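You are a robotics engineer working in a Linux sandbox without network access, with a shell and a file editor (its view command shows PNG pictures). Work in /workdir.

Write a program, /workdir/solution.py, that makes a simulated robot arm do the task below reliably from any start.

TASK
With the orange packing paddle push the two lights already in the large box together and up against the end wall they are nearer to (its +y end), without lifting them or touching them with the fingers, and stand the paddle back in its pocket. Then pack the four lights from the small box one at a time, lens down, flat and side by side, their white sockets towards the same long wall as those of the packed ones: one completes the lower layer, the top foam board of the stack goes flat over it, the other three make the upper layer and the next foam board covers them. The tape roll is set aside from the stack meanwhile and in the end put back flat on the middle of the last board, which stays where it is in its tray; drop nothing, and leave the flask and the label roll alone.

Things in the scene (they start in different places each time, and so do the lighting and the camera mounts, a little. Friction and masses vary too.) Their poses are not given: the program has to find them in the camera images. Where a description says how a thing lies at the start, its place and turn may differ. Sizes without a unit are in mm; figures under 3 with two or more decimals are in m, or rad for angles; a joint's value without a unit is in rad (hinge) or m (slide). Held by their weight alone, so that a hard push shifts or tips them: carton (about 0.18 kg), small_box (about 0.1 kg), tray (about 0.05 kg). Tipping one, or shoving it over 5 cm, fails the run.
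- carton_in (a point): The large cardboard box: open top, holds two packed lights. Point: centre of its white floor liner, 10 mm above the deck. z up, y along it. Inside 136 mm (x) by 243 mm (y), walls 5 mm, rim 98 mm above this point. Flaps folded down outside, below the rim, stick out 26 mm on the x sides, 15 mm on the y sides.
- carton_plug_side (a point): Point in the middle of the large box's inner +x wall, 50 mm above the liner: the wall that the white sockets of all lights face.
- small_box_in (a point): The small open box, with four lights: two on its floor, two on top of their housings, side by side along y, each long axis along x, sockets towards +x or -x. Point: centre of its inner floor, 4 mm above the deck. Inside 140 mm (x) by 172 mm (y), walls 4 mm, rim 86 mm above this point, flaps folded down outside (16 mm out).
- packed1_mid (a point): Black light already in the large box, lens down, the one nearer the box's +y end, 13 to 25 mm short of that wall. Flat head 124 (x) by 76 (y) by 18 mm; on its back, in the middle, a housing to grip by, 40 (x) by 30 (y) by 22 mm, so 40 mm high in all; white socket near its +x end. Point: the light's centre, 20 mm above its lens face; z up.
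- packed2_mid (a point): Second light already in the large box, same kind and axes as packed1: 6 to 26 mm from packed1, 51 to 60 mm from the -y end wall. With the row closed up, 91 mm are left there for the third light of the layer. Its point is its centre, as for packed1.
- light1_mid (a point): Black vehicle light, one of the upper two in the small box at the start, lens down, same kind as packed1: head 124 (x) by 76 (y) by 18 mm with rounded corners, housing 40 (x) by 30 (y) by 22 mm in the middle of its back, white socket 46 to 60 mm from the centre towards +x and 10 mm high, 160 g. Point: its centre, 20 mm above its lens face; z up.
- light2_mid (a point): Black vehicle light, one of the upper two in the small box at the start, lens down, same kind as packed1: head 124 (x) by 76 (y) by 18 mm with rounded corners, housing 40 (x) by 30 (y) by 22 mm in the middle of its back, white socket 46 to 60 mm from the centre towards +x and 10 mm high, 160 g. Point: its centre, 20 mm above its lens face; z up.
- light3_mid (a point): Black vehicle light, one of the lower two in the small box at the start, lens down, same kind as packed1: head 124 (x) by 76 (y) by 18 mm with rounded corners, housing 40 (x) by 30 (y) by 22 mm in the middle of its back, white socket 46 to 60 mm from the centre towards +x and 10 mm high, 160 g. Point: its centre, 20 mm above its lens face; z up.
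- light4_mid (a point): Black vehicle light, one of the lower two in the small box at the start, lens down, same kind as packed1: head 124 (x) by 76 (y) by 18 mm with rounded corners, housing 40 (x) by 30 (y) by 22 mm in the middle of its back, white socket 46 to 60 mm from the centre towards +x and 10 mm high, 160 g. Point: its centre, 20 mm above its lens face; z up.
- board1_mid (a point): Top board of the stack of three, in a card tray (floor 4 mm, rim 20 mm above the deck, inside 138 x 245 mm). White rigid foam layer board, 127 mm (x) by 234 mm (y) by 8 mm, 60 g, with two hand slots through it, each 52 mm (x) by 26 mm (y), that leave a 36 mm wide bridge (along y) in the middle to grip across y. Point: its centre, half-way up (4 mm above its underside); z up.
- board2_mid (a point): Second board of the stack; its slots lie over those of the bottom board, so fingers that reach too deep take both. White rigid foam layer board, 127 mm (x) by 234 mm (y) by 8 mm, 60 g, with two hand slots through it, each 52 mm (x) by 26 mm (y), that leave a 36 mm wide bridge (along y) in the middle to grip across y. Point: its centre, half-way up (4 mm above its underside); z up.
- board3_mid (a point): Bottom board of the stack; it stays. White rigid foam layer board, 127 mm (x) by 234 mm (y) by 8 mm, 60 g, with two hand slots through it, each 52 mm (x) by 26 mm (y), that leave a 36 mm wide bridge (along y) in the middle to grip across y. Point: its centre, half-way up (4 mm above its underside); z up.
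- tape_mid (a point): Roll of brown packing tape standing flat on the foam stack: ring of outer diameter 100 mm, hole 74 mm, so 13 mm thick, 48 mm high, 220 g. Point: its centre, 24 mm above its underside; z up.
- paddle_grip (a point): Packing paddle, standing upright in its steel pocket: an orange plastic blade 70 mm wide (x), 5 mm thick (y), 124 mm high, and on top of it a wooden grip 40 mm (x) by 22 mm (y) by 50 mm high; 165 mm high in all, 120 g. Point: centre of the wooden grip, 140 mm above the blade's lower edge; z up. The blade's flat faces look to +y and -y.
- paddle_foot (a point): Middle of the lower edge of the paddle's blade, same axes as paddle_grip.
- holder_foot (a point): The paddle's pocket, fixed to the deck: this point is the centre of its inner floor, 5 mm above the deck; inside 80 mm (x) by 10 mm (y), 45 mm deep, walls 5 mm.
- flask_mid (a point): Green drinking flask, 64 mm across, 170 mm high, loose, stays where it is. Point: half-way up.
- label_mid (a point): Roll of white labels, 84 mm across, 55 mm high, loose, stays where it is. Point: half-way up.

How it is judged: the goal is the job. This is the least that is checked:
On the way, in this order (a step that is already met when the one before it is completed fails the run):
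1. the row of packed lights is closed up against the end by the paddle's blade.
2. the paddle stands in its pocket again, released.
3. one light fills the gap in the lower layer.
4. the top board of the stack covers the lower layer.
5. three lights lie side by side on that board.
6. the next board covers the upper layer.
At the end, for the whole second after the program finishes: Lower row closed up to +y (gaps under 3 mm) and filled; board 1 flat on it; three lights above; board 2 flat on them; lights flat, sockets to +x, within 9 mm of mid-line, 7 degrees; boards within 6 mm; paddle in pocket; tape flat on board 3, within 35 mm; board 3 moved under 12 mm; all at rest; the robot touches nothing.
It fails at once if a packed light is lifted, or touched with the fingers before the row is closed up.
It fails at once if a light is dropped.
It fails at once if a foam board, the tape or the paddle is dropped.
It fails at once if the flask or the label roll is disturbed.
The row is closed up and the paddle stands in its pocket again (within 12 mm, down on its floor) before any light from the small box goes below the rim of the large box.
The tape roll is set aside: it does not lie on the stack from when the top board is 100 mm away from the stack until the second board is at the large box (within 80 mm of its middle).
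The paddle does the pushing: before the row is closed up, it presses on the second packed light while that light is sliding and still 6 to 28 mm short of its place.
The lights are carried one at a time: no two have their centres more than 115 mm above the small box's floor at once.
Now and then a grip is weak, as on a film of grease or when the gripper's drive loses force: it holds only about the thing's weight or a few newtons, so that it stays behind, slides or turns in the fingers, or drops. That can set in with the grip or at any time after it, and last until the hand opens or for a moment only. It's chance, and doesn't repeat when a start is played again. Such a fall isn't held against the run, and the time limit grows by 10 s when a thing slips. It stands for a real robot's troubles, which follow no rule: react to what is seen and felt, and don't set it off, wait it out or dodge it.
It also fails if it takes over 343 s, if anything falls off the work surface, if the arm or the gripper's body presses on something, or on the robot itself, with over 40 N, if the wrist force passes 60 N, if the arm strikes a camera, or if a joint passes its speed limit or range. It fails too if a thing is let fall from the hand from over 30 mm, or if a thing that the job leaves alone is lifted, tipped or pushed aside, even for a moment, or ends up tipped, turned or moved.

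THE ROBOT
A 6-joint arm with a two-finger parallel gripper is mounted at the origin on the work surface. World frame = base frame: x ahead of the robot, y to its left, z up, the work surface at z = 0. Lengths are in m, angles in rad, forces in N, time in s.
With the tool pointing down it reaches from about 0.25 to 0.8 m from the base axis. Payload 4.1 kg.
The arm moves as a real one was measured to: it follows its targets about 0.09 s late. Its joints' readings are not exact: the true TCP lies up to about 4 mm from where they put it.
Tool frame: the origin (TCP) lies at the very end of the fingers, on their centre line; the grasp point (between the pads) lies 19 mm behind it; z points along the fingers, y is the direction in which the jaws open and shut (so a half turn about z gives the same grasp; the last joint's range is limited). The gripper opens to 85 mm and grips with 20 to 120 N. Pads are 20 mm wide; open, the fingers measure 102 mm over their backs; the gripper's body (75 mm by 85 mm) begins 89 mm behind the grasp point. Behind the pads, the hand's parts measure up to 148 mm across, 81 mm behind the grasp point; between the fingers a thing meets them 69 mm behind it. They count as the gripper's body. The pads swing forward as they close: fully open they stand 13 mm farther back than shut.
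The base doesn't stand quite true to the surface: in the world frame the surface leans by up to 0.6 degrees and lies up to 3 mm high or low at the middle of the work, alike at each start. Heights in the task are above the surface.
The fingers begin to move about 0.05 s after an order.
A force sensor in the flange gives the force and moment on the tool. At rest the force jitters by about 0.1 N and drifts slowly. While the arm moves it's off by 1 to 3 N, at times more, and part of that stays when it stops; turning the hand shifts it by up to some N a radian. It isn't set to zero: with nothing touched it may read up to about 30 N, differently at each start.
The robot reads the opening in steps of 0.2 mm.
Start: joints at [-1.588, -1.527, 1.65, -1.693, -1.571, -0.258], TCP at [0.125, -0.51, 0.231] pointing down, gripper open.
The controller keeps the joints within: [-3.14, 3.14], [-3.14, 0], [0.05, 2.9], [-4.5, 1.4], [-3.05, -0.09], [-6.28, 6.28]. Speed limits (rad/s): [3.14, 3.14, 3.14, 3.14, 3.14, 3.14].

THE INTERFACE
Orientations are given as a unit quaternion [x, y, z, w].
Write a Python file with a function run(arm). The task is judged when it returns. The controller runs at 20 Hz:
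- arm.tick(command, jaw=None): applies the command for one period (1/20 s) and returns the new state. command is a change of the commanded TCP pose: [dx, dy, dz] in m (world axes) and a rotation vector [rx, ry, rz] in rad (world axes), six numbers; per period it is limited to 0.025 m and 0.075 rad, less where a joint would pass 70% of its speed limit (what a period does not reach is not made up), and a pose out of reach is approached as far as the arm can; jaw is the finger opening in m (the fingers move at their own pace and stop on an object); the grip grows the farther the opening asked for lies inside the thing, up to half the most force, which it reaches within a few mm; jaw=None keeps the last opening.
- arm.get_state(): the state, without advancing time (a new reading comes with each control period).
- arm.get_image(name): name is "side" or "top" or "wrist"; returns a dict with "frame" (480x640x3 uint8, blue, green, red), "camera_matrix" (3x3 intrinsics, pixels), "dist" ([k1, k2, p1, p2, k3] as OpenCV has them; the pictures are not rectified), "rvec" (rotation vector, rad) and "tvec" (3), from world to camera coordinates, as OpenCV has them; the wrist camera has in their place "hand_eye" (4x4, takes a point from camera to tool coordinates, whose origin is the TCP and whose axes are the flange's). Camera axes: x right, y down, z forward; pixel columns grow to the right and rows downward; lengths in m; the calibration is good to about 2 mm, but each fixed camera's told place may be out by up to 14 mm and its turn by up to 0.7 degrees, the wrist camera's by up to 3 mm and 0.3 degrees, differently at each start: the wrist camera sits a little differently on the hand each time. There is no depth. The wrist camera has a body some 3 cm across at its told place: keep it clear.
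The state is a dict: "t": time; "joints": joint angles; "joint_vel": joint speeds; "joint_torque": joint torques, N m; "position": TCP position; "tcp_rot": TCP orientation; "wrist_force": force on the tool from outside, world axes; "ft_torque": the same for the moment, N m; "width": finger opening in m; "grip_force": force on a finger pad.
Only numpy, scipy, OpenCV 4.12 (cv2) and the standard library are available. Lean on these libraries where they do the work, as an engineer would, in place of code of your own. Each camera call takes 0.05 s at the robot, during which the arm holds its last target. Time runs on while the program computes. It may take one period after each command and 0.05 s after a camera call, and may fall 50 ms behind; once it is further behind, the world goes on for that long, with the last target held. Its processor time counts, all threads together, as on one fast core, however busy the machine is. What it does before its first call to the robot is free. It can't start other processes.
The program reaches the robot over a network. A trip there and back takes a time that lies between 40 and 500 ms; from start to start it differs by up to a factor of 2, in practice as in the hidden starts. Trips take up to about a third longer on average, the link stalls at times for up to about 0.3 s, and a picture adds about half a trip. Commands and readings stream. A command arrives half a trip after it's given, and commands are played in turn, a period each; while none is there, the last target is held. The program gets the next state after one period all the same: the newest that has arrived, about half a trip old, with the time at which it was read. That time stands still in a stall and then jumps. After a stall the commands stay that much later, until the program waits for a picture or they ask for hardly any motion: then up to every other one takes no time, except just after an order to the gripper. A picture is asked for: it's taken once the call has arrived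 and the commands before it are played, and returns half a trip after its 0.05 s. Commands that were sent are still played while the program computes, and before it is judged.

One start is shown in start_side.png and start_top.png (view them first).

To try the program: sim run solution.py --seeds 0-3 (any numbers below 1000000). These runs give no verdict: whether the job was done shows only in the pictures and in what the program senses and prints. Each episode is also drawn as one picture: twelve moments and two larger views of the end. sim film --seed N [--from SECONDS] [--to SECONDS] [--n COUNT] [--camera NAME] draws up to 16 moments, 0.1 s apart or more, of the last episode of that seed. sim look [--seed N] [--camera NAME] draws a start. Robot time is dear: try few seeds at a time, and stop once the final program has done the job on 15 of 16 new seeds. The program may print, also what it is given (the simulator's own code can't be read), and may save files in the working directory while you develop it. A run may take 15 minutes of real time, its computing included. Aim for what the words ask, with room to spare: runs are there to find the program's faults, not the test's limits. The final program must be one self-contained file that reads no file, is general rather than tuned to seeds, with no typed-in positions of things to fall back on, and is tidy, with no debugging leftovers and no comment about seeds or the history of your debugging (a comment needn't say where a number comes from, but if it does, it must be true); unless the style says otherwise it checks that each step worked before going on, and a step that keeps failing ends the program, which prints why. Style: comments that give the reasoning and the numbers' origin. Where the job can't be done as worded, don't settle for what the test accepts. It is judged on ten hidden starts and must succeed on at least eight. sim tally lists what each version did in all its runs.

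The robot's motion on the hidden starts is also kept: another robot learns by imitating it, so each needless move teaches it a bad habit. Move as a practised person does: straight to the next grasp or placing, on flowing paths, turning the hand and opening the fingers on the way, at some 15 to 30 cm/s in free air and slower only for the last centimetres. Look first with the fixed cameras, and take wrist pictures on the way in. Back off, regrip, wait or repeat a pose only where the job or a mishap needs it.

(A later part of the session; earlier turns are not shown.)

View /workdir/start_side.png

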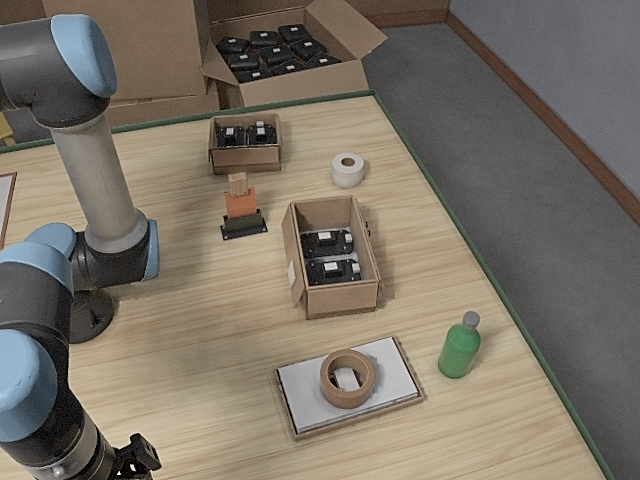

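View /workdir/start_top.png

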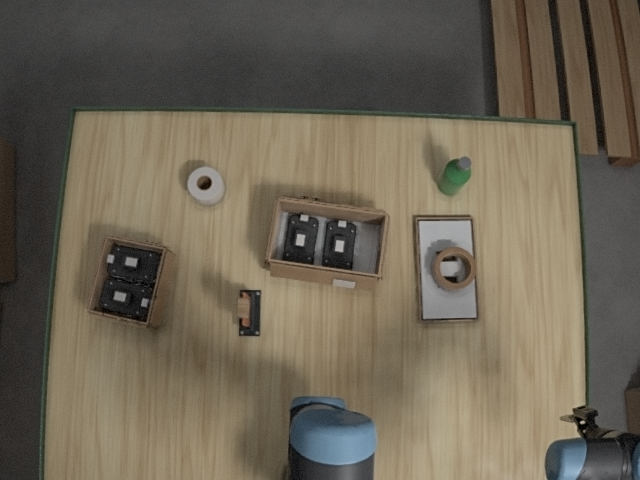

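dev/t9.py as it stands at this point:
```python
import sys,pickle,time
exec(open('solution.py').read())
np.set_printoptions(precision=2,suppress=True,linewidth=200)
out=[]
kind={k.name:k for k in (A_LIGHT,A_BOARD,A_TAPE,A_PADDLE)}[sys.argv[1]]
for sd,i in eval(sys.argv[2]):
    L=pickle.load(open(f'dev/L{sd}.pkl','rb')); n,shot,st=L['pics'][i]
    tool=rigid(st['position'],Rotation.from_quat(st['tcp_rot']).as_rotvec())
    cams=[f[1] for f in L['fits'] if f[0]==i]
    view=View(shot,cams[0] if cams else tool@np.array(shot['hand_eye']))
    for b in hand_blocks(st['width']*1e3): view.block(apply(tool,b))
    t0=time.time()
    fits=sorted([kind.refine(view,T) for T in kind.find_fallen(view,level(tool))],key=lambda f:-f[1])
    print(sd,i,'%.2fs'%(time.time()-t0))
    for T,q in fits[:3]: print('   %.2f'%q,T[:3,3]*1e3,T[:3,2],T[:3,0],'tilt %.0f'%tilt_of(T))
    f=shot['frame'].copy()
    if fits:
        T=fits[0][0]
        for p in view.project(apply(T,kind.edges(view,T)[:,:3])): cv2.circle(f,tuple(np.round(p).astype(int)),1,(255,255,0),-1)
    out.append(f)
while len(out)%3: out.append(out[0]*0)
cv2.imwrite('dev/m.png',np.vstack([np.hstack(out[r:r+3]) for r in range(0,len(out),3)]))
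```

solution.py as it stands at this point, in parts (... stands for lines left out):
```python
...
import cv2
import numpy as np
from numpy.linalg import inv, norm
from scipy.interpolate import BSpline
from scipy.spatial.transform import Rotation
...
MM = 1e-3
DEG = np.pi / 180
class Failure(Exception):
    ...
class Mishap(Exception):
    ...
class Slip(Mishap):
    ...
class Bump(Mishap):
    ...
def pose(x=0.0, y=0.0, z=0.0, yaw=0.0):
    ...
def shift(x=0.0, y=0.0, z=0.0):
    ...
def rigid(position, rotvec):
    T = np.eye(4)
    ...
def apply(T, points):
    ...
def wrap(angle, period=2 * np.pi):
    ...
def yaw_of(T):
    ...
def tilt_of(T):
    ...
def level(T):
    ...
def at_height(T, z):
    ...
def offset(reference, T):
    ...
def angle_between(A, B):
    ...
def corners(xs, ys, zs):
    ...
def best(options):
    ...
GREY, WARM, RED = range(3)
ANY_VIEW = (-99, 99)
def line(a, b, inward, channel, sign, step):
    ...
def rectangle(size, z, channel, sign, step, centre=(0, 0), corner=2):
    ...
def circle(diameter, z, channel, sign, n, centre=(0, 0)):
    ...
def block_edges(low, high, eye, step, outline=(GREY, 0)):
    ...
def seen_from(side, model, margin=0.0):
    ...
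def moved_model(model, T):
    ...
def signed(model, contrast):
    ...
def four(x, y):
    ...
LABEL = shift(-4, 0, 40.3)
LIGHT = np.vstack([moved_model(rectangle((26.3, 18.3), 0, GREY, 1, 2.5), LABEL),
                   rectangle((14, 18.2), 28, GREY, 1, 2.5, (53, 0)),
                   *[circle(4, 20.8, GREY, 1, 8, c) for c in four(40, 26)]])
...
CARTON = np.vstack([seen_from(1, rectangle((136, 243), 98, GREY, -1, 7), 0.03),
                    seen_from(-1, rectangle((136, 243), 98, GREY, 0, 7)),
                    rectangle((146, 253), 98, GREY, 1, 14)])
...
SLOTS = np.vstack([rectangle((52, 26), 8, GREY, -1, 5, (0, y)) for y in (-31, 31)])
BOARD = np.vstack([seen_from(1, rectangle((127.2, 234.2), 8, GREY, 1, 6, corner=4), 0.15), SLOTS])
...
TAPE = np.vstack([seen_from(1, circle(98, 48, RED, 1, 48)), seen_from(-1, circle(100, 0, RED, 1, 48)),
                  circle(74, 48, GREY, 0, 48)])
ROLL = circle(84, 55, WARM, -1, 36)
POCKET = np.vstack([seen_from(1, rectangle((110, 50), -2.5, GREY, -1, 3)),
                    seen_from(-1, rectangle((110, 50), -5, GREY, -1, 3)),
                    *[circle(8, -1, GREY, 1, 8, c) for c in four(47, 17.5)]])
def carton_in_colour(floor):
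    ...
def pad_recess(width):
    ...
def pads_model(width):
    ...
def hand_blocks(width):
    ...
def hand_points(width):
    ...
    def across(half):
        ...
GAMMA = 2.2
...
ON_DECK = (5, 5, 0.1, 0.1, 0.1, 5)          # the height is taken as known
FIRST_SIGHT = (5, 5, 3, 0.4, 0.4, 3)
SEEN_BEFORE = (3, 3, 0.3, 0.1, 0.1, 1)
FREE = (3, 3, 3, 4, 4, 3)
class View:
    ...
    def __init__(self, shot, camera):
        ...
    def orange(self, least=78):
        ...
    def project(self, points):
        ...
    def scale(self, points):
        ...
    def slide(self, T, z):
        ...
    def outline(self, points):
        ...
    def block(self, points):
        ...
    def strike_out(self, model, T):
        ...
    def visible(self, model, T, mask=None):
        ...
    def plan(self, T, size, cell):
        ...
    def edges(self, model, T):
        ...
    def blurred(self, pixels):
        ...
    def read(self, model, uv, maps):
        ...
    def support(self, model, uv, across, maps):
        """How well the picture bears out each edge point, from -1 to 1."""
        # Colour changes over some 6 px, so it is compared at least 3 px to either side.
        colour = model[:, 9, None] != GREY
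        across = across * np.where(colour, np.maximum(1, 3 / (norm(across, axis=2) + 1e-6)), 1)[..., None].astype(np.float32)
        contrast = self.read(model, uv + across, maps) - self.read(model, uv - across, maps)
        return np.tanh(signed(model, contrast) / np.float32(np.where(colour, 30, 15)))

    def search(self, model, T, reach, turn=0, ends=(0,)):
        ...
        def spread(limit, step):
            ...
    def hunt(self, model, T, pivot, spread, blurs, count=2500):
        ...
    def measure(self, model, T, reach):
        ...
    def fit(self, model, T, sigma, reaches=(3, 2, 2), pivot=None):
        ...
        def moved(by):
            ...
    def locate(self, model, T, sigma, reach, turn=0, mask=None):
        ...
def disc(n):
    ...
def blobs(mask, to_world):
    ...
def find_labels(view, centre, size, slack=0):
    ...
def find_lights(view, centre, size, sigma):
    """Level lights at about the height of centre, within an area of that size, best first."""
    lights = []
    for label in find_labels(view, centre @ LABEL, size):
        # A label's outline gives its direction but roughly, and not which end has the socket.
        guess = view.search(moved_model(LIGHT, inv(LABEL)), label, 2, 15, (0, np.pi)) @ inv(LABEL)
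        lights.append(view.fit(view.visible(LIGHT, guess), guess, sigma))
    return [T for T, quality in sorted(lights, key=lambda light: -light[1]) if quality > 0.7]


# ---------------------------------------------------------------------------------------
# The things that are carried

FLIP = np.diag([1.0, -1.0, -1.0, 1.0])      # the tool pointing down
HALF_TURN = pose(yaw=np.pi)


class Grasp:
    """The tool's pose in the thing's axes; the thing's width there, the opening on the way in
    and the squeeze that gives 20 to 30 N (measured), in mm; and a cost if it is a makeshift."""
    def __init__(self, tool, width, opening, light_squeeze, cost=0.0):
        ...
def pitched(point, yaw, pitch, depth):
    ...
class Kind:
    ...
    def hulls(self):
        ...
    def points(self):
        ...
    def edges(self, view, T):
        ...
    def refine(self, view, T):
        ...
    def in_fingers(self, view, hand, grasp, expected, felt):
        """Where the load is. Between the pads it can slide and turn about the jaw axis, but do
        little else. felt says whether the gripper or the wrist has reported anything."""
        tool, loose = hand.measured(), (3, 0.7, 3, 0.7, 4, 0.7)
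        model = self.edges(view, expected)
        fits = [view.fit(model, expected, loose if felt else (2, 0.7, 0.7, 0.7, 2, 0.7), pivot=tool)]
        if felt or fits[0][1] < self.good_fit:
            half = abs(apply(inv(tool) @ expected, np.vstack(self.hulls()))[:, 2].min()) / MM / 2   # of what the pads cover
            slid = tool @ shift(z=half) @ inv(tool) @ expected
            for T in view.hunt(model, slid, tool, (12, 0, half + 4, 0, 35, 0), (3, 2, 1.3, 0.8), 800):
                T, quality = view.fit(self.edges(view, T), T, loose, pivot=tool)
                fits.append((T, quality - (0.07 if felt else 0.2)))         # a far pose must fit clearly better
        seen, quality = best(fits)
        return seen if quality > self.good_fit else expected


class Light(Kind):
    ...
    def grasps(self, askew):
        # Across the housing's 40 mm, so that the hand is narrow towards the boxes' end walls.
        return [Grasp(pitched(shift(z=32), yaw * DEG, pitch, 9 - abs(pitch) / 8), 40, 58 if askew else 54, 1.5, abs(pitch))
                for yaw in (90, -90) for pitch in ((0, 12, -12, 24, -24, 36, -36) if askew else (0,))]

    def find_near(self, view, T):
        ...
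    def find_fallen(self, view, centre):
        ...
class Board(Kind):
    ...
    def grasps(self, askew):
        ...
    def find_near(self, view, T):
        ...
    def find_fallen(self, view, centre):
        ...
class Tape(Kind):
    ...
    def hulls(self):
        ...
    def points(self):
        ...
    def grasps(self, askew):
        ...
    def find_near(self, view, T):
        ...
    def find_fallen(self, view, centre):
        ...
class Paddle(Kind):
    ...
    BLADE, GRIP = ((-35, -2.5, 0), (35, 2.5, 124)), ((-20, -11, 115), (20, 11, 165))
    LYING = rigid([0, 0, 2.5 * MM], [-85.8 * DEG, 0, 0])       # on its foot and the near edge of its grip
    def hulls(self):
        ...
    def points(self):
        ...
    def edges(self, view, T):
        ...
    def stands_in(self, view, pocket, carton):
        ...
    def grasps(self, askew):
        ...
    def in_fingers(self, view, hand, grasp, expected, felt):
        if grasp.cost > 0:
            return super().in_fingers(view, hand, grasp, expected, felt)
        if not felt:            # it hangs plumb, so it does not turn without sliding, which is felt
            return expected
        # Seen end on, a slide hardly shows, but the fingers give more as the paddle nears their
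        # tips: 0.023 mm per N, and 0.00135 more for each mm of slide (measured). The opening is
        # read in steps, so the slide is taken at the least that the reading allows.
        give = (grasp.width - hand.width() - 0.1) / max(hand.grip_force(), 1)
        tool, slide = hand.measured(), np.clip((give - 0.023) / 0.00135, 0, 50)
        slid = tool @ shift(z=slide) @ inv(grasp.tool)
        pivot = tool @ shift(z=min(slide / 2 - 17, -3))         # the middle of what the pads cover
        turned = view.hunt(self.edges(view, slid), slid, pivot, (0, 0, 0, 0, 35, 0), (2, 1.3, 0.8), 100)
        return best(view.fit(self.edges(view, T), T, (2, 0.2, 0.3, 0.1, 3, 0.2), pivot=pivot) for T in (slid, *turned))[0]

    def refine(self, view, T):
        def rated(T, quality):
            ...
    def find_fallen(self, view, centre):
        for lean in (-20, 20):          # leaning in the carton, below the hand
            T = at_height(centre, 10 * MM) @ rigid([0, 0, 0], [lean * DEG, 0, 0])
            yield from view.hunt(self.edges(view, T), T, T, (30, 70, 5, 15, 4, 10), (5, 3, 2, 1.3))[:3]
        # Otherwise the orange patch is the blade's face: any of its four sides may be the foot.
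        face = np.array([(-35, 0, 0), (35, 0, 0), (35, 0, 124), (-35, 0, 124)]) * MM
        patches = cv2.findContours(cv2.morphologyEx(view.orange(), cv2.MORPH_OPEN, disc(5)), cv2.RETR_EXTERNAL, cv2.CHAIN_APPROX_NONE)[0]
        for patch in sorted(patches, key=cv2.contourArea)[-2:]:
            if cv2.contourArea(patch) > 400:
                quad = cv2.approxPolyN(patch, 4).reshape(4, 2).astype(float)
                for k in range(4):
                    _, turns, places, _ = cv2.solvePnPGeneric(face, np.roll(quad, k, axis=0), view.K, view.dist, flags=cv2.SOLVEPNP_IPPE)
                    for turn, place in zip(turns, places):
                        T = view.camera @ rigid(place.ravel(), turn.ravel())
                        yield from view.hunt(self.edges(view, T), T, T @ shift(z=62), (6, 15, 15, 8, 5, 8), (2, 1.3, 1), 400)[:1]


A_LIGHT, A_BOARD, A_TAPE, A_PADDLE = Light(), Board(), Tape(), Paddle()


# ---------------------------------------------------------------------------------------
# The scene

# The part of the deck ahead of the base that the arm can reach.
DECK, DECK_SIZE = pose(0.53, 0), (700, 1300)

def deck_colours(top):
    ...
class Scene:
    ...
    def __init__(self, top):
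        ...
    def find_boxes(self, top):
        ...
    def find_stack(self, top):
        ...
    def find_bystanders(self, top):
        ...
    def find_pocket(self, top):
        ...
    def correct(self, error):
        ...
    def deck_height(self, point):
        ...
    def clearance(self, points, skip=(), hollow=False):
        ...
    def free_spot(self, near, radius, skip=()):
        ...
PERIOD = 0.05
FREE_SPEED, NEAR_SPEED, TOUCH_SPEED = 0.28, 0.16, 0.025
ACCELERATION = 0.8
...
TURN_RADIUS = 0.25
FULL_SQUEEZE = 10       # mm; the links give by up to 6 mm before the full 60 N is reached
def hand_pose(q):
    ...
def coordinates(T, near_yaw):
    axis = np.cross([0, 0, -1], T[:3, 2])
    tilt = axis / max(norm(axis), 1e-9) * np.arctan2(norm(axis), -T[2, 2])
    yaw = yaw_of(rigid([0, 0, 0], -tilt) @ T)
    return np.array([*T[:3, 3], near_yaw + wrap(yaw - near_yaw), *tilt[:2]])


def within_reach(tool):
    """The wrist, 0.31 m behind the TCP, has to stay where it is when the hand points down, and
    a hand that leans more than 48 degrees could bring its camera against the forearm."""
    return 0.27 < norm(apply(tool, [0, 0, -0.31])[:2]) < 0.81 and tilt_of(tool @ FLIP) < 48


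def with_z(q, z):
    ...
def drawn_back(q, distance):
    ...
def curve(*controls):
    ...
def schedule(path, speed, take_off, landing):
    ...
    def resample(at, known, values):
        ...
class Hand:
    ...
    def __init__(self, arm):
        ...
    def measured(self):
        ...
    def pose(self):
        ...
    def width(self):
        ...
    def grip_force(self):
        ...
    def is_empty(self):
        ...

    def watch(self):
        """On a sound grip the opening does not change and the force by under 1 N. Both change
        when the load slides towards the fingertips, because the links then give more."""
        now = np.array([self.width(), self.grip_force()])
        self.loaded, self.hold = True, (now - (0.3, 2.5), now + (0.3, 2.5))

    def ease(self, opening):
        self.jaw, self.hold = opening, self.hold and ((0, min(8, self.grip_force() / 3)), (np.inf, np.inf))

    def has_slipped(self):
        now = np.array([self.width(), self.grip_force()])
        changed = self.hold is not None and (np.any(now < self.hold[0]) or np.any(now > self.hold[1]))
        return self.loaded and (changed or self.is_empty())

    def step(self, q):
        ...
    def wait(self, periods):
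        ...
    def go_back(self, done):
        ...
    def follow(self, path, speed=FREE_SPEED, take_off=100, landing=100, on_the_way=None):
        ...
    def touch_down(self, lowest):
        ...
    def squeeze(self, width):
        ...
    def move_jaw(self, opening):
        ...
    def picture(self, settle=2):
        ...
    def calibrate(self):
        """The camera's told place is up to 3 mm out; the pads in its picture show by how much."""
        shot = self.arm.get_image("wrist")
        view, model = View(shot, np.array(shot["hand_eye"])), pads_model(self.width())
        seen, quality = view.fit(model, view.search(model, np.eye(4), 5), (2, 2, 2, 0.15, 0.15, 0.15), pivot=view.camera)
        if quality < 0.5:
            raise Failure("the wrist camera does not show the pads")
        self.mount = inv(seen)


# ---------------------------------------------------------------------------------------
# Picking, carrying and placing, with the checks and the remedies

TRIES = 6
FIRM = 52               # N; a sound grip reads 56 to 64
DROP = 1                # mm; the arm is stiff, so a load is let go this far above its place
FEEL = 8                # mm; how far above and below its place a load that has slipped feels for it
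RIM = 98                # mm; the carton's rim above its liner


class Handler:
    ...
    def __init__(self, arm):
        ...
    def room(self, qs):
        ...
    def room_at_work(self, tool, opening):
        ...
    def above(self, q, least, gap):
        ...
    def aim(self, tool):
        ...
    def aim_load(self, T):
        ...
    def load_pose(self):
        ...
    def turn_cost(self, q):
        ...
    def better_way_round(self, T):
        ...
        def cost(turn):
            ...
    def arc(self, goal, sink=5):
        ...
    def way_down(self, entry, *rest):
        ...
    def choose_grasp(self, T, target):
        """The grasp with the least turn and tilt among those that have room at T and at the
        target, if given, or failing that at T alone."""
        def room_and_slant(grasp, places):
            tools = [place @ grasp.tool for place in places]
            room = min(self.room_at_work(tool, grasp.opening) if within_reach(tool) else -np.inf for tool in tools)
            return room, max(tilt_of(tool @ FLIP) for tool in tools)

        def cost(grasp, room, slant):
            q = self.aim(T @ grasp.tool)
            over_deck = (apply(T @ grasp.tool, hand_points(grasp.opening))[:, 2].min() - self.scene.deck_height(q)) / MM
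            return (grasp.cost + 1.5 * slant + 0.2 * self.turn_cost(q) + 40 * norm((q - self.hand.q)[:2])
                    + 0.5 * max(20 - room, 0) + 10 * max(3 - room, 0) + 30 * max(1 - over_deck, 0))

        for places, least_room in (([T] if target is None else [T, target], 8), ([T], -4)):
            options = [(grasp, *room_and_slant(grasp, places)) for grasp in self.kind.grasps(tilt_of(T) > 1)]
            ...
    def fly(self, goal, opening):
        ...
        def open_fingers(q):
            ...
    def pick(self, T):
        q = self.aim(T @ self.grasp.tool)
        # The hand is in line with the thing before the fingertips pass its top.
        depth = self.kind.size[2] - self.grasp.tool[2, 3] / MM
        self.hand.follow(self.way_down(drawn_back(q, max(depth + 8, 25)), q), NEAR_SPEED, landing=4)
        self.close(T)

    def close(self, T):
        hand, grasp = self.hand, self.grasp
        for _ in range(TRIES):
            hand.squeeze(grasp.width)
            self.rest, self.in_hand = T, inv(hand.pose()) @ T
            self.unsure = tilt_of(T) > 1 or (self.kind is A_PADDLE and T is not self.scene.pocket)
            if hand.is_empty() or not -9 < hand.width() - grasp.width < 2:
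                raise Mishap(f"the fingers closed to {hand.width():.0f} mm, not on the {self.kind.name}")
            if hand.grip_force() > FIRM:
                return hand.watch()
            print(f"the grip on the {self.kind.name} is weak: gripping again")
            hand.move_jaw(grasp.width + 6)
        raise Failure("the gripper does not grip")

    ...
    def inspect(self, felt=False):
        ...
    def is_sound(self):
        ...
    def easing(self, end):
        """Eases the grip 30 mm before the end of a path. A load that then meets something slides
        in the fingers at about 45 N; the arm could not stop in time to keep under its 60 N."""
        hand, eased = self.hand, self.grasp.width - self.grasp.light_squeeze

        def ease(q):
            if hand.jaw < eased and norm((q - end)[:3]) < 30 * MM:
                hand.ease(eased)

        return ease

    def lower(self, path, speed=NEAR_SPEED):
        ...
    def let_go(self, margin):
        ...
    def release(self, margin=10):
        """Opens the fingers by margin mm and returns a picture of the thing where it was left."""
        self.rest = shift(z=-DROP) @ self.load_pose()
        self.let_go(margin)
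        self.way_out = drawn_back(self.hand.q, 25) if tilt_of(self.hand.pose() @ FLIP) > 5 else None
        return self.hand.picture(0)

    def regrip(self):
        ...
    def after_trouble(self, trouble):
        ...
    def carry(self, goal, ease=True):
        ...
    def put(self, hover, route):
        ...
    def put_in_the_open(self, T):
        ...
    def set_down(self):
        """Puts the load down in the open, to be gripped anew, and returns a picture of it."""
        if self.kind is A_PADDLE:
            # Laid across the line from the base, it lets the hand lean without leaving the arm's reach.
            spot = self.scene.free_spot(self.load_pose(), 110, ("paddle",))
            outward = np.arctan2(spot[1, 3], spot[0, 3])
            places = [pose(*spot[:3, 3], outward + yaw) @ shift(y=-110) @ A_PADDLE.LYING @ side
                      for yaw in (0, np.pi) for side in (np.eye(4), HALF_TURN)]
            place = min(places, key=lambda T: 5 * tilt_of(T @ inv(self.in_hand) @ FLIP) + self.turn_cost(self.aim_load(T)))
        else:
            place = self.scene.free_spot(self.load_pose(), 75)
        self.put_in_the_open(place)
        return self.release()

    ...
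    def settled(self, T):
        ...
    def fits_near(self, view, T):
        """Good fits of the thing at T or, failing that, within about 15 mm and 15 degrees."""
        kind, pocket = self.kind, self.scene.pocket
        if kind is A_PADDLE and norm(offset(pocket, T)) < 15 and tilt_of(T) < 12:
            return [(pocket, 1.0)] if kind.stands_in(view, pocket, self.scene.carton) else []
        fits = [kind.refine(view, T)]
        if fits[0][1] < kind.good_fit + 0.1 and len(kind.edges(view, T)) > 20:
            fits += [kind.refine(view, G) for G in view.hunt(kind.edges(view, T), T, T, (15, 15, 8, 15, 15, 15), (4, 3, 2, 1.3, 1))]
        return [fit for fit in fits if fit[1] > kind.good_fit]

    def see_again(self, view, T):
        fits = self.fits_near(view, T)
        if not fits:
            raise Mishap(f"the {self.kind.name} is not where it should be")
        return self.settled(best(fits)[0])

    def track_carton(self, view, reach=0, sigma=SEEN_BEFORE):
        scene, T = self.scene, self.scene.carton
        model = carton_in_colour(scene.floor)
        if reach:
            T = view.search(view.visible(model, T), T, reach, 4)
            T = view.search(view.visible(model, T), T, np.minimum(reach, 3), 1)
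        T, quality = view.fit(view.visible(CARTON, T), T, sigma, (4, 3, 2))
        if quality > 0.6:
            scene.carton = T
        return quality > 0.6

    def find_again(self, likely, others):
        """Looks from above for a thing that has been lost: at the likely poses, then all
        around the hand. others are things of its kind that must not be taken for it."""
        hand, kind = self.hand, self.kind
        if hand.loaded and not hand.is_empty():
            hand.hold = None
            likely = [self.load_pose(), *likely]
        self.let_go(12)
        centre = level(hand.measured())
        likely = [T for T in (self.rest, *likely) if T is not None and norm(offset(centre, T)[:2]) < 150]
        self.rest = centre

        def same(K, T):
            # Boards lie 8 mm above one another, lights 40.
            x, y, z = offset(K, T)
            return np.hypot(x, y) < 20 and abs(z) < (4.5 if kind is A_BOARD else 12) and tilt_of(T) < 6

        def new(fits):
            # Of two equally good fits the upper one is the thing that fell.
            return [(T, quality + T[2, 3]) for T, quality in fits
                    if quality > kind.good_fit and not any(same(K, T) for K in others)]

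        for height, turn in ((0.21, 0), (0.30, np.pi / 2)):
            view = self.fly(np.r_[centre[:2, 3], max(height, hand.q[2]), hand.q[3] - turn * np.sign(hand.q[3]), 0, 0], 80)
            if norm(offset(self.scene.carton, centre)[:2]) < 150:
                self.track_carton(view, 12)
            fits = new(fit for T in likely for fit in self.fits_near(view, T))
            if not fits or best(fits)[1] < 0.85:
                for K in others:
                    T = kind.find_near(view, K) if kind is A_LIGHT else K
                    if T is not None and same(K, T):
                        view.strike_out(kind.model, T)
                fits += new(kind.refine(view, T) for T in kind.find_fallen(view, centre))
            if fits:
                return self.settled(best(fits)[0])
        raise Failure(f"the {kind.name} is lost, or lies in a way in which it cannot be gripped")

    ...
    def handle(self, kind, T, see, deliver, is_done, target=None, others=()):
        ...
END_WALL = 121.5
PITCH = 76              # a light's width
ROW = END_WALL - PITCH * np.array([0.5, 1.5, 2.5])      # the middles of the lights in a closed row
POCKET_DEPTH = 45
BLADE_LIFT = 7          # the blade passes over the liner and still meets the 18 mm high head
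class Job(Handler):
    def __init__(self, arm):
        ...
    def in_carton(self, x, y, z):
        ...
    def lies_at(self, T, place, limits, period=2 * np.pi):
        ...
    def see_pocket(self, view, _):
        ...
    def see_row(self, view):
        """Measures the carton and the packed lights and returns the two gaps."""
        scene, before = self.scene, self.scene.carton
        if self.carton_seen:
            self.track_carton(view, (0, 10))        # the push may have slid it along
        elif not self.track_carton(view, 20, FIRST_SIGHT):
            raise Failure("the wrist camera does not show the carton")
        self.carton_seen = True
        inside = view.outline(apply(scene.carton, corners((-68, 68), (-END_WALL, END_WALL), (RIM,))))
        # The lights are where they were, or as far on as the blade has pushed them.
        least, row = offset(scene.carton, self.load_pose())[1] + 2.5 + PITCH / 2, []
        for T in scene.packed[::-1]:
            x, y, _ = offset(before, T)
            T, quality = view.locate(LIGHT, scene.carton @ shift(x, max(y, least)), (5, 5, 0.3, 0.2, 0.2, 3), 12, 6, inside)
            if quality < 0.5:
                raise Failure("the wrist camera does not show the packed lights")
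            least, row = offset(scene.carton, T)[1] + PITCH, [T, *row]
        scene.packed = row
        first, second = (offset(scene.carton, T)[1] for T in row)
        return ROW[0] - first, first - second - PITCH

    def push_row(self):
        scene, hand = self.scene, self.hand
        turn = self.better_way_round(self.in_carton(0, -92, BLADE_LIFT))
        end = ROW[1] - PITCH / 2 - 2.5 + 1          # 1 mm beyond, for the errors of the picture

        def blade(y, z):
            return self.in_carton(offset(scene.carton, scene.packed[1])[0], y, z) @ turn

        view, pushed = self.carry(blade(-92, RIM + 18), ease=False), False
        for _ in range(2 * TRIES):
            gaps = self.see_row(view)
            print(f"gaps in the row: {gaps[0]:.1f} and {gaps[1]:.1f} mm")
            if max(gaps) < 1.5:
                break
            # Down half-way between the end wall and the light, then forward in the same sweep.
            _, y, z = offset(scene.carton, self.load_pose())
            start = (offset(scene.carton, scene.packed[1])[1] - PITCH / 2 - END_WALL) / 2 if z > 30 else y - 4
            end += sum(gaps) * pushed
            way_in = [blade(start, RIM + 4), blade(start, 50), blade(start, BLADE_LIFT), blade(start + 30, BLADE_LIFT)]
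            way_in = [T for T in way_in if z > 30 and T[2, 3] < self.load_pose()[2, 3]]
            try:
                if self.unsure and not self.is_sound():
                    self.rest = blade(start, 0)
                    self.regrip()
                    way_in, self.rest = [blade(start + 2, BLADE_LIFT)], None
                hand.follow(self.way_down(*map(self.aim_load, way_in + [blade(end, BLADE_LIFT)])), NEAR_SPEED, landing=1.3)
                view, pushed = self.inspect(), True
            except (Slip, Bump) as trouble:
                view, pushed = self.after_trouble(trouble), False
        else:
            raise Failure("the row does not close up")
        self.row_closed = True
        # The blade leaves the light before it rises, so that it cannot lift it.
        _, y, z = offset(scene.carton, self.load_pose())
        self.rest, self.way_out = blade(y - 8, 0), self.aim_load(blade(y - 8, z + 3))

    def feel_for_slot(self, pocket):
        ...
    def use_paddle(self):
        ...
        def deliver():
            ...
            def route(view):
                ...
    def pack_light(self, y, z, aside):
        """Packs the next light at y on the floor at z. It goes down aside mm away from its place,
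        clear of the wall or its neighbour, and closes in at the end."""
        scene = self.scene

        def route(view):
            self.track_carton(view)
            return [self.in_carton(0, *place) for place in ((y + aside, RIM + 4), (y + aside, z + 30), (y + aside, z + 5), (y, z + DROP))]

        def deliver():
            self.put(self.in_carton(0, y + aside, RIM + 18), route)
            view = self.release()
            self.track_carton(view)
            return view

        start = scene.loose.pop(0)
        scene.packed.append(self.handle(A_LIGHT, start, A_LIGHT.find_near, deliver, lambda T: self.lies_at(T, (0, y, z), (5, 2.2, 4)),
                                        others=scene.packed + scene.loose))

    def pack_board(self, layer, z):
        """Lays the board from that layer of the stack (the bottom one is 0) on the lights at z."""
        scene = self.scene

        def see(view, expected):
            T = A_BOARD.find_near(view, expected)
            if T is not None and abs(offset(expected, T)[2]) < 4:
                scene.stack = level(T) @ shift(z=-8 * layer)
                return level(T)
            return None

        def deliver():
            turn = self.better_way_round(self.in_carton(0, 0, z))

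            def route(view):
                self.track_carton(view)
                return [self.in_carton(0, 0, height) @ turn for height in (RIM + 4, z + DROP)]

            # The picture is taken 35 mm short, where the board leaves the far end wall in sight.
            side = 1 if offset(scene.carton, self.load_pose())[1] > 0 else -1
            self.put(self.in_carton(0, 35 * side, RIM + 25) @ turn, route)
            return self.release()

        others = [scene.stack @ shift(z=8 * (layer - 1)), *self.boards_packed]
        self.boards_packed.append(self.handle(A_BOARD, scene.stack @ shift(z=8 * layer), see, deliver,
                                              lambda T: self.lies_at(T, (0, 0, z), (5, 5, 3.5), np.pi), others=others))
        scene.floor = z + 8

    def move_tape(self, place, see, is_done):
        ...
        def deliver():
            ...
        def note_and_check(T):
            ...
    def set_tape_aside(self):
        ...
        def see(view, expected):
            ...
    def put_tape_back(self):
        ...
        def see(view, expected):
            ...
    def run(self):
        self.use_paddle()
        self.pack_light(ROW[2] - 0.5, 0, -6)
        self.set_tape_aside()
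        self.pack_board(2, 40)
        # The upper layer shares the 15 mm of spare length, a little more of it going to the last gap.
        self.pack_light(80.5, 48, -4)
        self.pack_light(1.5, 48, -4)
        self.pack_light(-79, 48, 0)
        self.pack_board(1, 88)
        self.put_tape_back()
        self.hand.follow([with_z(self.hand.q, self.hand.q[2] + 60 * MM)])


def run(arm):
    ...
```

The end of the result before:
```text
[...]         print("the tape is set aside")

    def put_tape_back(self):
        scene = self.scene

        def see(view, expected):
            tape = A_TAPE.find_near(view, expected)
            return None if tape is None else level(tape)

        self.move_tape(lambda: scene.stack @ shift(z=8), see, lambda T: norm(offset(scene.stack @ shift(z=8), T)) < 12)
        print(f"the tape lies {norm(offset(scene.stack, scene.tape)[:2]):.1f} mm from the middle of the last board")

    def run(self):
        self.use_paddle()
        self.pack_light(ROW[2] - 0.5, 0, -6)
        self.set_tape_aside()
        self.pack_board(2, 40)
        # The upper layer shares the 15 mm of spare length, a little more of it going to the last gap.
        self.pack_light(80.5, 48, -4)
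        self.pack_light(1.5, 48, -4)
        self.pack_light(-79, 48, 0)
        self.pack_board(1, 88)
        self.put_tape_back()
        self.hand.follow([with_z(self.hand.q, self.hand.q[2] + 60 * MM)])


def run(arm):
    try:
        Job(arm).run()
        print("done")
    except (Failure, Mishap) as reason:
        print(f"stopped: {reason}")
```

```bash
cd /workdir && sed -n 336,342p solution.py && cat > dev/e16.py <<'E'
exec(open('dev/ed.py').read())
rep('''        across = across * np.where(colour, np.maximum(1, 3 / (norm(across, axis=2) + 1e-6)), 1)[..., None].astype(np.float32)
''','''        wider = np.where(colour, np.maximum(1, 3 / (norm(across, axis=2) + 1e-6)), 1)
        across = across * np.float32(wider[..., None])
''')
rep('''            half = abs(apply(inv(tool) @ expected, np.vstack(self.hulls()))[:, 2].min()) / MM / 2   # of what the pads cover
''','''            # It can have slid by at most the length that the pads cover: search from the middle of that.
            half = abs(apply(inv(tool) @ expected, np.vstack(self.hulls()))[:, 2].min()) / MM / 2
''')
rep('''        return [Grasp(pitched(shift(z=32), yaw * DEG, pitch, 9 - abs(pitch) / 8), 40, 58 if askew else 54, 1.5, abs(pitch))
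                for yaw in (90, -90) for pitch in ((0, 12, -12, 24, -24, 36, -36) if askew else (0,))]
''','''        opening, pitches = (58, range(-36, 37, 12)) if askew else (54, [0])
        return [Grasp(pitched(shift(z=32), yaw * DEG, pitch, 9 - abs(pitch) / 8), 40, opening, 1.5, abs(pitch))
                for yaw in (90, -90) for pitch in pitches]
''')
rep('''        return best(view.fit(self.edges(view, T), T, (2, 0.2, 0.3, 0.1, 3, 0.2), pivot=pivot) for T in (slid, *turned))[0]
''','''        sigma = (2, 0.2, 0.3, 0.1, 3, 0.2)
        return best(view.fit(self.edges(view, T), T, sigma, pivot=pivot) for T in (slid, *turned))[0]
''')
between('''        face = np.array([(-35, 0, 0)''','\n\nA_LIGHT, A_BOARD','''        face = np.array([(-35, 0, 0), (35, 0, 0), (35, 0, 124), (-35, 0, 124)]) * MM
        orange = cv2.morphologyEx(view.orange(), cv2.MORPH_OPEN, disc(5))
        patches = cv2.findContours(orange, cv2.RETR_EXTERNAL, cv2.CHAIN_APPROX_NONE)[0]
        for patch in [p for p in sorted(patches, key=cv2.contourArea)[-2:] if cv2.contourArea(p) > 400]:
            quad = cv2.approxPolyN(patch, 4).reshape(4, 2).astype(float)
            for k in range(4):
                _, turns, places, _ = cv2.solvePnPGeneric(face, np.roll(quad, k, axis=0), view.K, view.dist,
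                                                          flags=cv2.SOLVEPNP_IPPE)
                for turn, place in zip(turns, places):
                    T = view.camera @ rigid(place.ravel(), turn.ravel())
                    middle = T @ shift(z=62)
                    yield view.hunt(self.edges(view, T), T, middle, (6, 15, 15, 8, 5, 8), (2, 1.3, 1), 400)[0]
''')
rep('''        seen, quality = view.fit(model, view.search(model, np.eye(4), 5), (2, 2, 2, 0.15, 0.15, 0.15), pivot=view.camera)
''','''        guess = view.search(model, np.eye(4), 5)
        seen, quality = view.fit(model, guess, (2, 2, 2, 0.15, 0.15, 0.15), pivot=view.camera)
''')
rep('''            place = min(places, key=lambda T: 5 * tilt_of(T @ inv(self.in_hand) @ FLIP) + self.turn_cost(self.aim_load(T)))
''','''            place = min(places, key=lambda T: 5 * slant_of(T @ inv(self.in_hand)) + self.turn_cost(self.aim_load(T)))
''')
rep("def within_reach(tool):\n","def slant_of(tool):\n    return tilt_of(tool @ FLIP)\n\n\ndef within_reach(tool):\n")
rep("and tilt_of(tool @ FLIP) < 48","and slant_of(tool) < 48")
rep("max(tilt_of(tool @ FLIP) for tool in tools)","max(map(slant_of, tools))")
rep("if tilt_of(self.hand.pose() @ FLIP) > 5","if slant_of(self.hand.pose()) > 5")
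rep('''    """The wrist, 0.31 m behind the TCP, has to stay where it is when the hand points down, and
    a hand that leans more than 48 degrees could bring its camera against the forearm."""''','''    """The wrist, 0.31 m behind the TCP, has to stay within the reach given for a hand that points
    down, and a hand that leans more than 48 degrees could bring its camera against the forearm."""''')
rep('''        if fits[0][1] < kind.good_fit + 0.1 and len(kind.edges(view, T)) > 20:
            fits += [kind.refine(view, G) for G in view.hunt(kind.edges(view, T), T, T, (15, 15, 8, 15, 15, 15), (4, 3, 2, 1.3, 1))]
''','''        if fits[0][1] < kind.good_fit + 0.1 and len(kind.edges(view, T)) > 20:
            guesses = view.hunt(kind.edges(view, T), T, T, (15, 15, 8, 15, 15, 15), (4, 3, 2, 1.3, 1))
            fits += [kind.refine(view, guess) for guess in guesses]
''')
rep('''            view = self.fly(np.r_[centre[:2, 3], max(height, hand.q[2]), hand.q[3] - turn * np.sign(hand.q[3]), 0, 0], 80)
''','''            yaw = hand.q[3] - turn * np.sign(hand.q[3])         # turned, the fingers hide something else
            view = self.fly(np.r_[centre[:2, 3], max(height, hand.q[2]), yaw, 0, 0], 80)
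''')
rep('''            T, quality = view.locate(LIGHT, scene.carton @ shift(x, max(y, least)), (5, 5, 0.3, 0.2, 0.2, 3), 12, 6, inside)
''','''            guess = scene.carton @ shift(x, max(y, least))
            T, quality = view.locate(LIGHT, guess, (5, 5, 0.3, 0.2, 0.2, 3), 12, 6, inside)
''')
between('''            # Down half-way between the end wall''','''                view, pushed = self.inspect(), True''','''            end += sum(gaps) * pushed
            _, y, z = offset(scene.carton, self.load_pose())
            if z > 30:
                # Down half-way between the end wall and the light, then forward in the same sweep.
                start = (offset(scene.carton, scene.packed[1])[1] - PITCH / 2 - END_WALL) / 2
                way_in = [blade(start, height) for height in (RIM + 4, 50, BLADE_LIFT) if height < z]
                way_in.append(blade(start + 30, BLADE_LIFT))
            else:
                start, way_in = y - 4, []
            try:
                if self.unsure and not self.is_sound():
                    self.rest = blade(start, 0)
                    self.regrip()
                    way_in, self.rest = [blade(start + 2, BLADE_LIFT)], None
                path = self.way_down(*map(self.aim_load, way_in + [blade(end, BLADE_LIFT)]))
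                hand.follow(path, NEAR_SPEED, landing=1.3)
''')
rep('''    def push_row(self):
''','''    def push_row(self):
        """Lowers the blade behind the row and pushes until the picture shows no gaps."""
''')
rep("end = ROW[1] - PITCH / 2 - 2.5 + 1          # 1 mm beyond, for the errors of the picture",
    "end = ROW[1] - PITCH / 2 - 2.5 + 1          # less half the blade, plus 1 mm for the picture's errors")
rep('''            return [self.in_carton(0, *place) for place in ((y + aside, RIM + 4), (y + aside, z + 30), (y + aside, z + 5), (y, z + DROP))]
''','''            down = [self.in_carton(0, y + aside, height) for height in (RIM + 4, z + 30, z + 5)]
            return down + [self.in_carton(0, y, z + DROP)]
''')
between('''        start = scene.loose.pop(0)''','    def pack_board','''        def is_done(T):
            return self.lies_at(T, (0, y, z), (5, 2.2, 4))

        start = scene.loose.pop(0)
        others = scene.packed + scene.loose
        scene.packed.append(self.handle(A_LIGHT, start, A_LIGHT.find_near, deliver, is_done, others=others))

''')
between('''        others = [scene.stack @ shift(z=8 * (layer - 1))''','        scene.floor = z + 8','''        def is_done(T):
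            return self.lies_at(T, (0, 0, z), (5, 5, 3.5), np.pi)

        start, below = (scene.stack @ shift(z=8 * k) for k in (layer, layer - 1))
        others = [below, *self.boards_packed]
        self.boards_packed.append(self.handle(A_BOARD, start, see, deliver, is_done, others=others))
''')
rep("# N; a sound grip reads 56 to 64","# N; a sound grip reads about 60")
rep("and the squeeze that gives 20 to 30 N (measured)","and the squeeze that gives some 25 N (measured)")
rep("in the fingers at about 45 N; the arm","in the fingers at some 40 N; the arm")
rep('''    def ease(self, opening):
''','''    def ease(self, opening):
        """While the grip eases, only a loss of nearly all its force can be told from that."""
''')
rep('''    def close(self, T):
''','''    def close(self, T):
        """Grips the thing at T, and checks by opening and force that it is held."""
''')
rep('''    def track_carton(self, view, reach=0, sigma=SEEN_BEFORE):
''','''    def track_carton(self, view, reach=0, sigma=SEEN_BEFORE):
        """Measures the carton again, searching within reach mm. A poor fit leaves it as it was."""
''')
rep('''        def cost(grasp, room, slant):
''','''        def cost(grasp, room, slant):
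            # Degrees of slant and of turn and metres of travel, against mm of room that are lacking.
''')
rep('''        self.put_tape_back()
        self.hand.follow([with_z(self.hand.q, self.hand.q[2] + 60 * MM)])''','''        self.put_tape_back()
        self.hand.follow([with_z(self.hand.q, self.hand.q[2] + 60 * MM)])       # out of the roll''')
save()
E
python3 dev/e16.py; awk 'length>120{print FNR": "length}' solution.py; python3 -m pyflakes solution.py; wc -l solution.py; grep -n -i "seed\|debug\|todo" solution.py; python3 dev/t11.py "[0,117,121]"; python3 dev/t9.py paddle "[(24,4)]"; python3 - <<'E'
import re,ast
s=open('/workdir/solution.py').read()
names=[n.name for n in ast.walk(ast.parse(s)) if isinstance(n,(ast.FunctionDef,ast.ClassDef))]+re.findall(r'^([A-Z_]+)\b',s,re.M)
print([n for n in set(names) if len(re.findall(r'\b%s\b'%n,s))<2])
E
```

```text
    def support(self, model, uv, across, maps):
        """How well the picture bears out each edge point, from -1 to 1."""
        # Colour changes over some 6 px, so it is compared at least 3 px to either side.
        colour = model[:, 9, None] != GREY
        across = across * np.where(colour, np.maximum(1, 3 / (norm(across, axis=2) + 1e-6)), 1)[..., None].astype(np.float32)
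        contrast = self.read(model, uv + across, maps) - self.read(model, uv - across, maps)
        return np.tanh(signed(model, contrast) / np.float32(np.where(colour, 30, 15)))
1713 solution.py
  0 p  67/ 21 l  24/ 11 t 122/ 63 b  89/ 48 l  24/ 27 l  20/ 27 l  20/ 27 b  85/ 58 t  51/ 79 | flight room 11 (leg 17) top 243 yaw -97..86
117 p  41/ 21 l  26/ 11 t  51/207 b  44/ 48 l  25/ 27 l  20/ 27 l  20/ 27 b  16/ 58 t 227/ 64 | flight room 11 (leg 17) top 243 yaw -93..90
121 p   9/ 21 l  27/ 11 t 112/292 b  93/ 48 l  27/ 27 l  20/ 27 l  20/ 27 b  93/ 58 t 245/ 97 | flight room 11 (leg 17) top 243 yaw -89..97
24 4 4.88s
   1.01 [452.82  87.56   3.2 ] [-0.02 -1.    0.08] [-1.    0.02 -0.  ] tilt 86
   1.01 [452.83  87.56   3.21] [-0.02 -1.    0.08] [-1.    0.02 -0.  ] tilt 86
   0.87 [447.44 -34.79   2.35] [0.06 1.   0.07] [ 1.   -0.06  0.  ] tilt 86
[]
```

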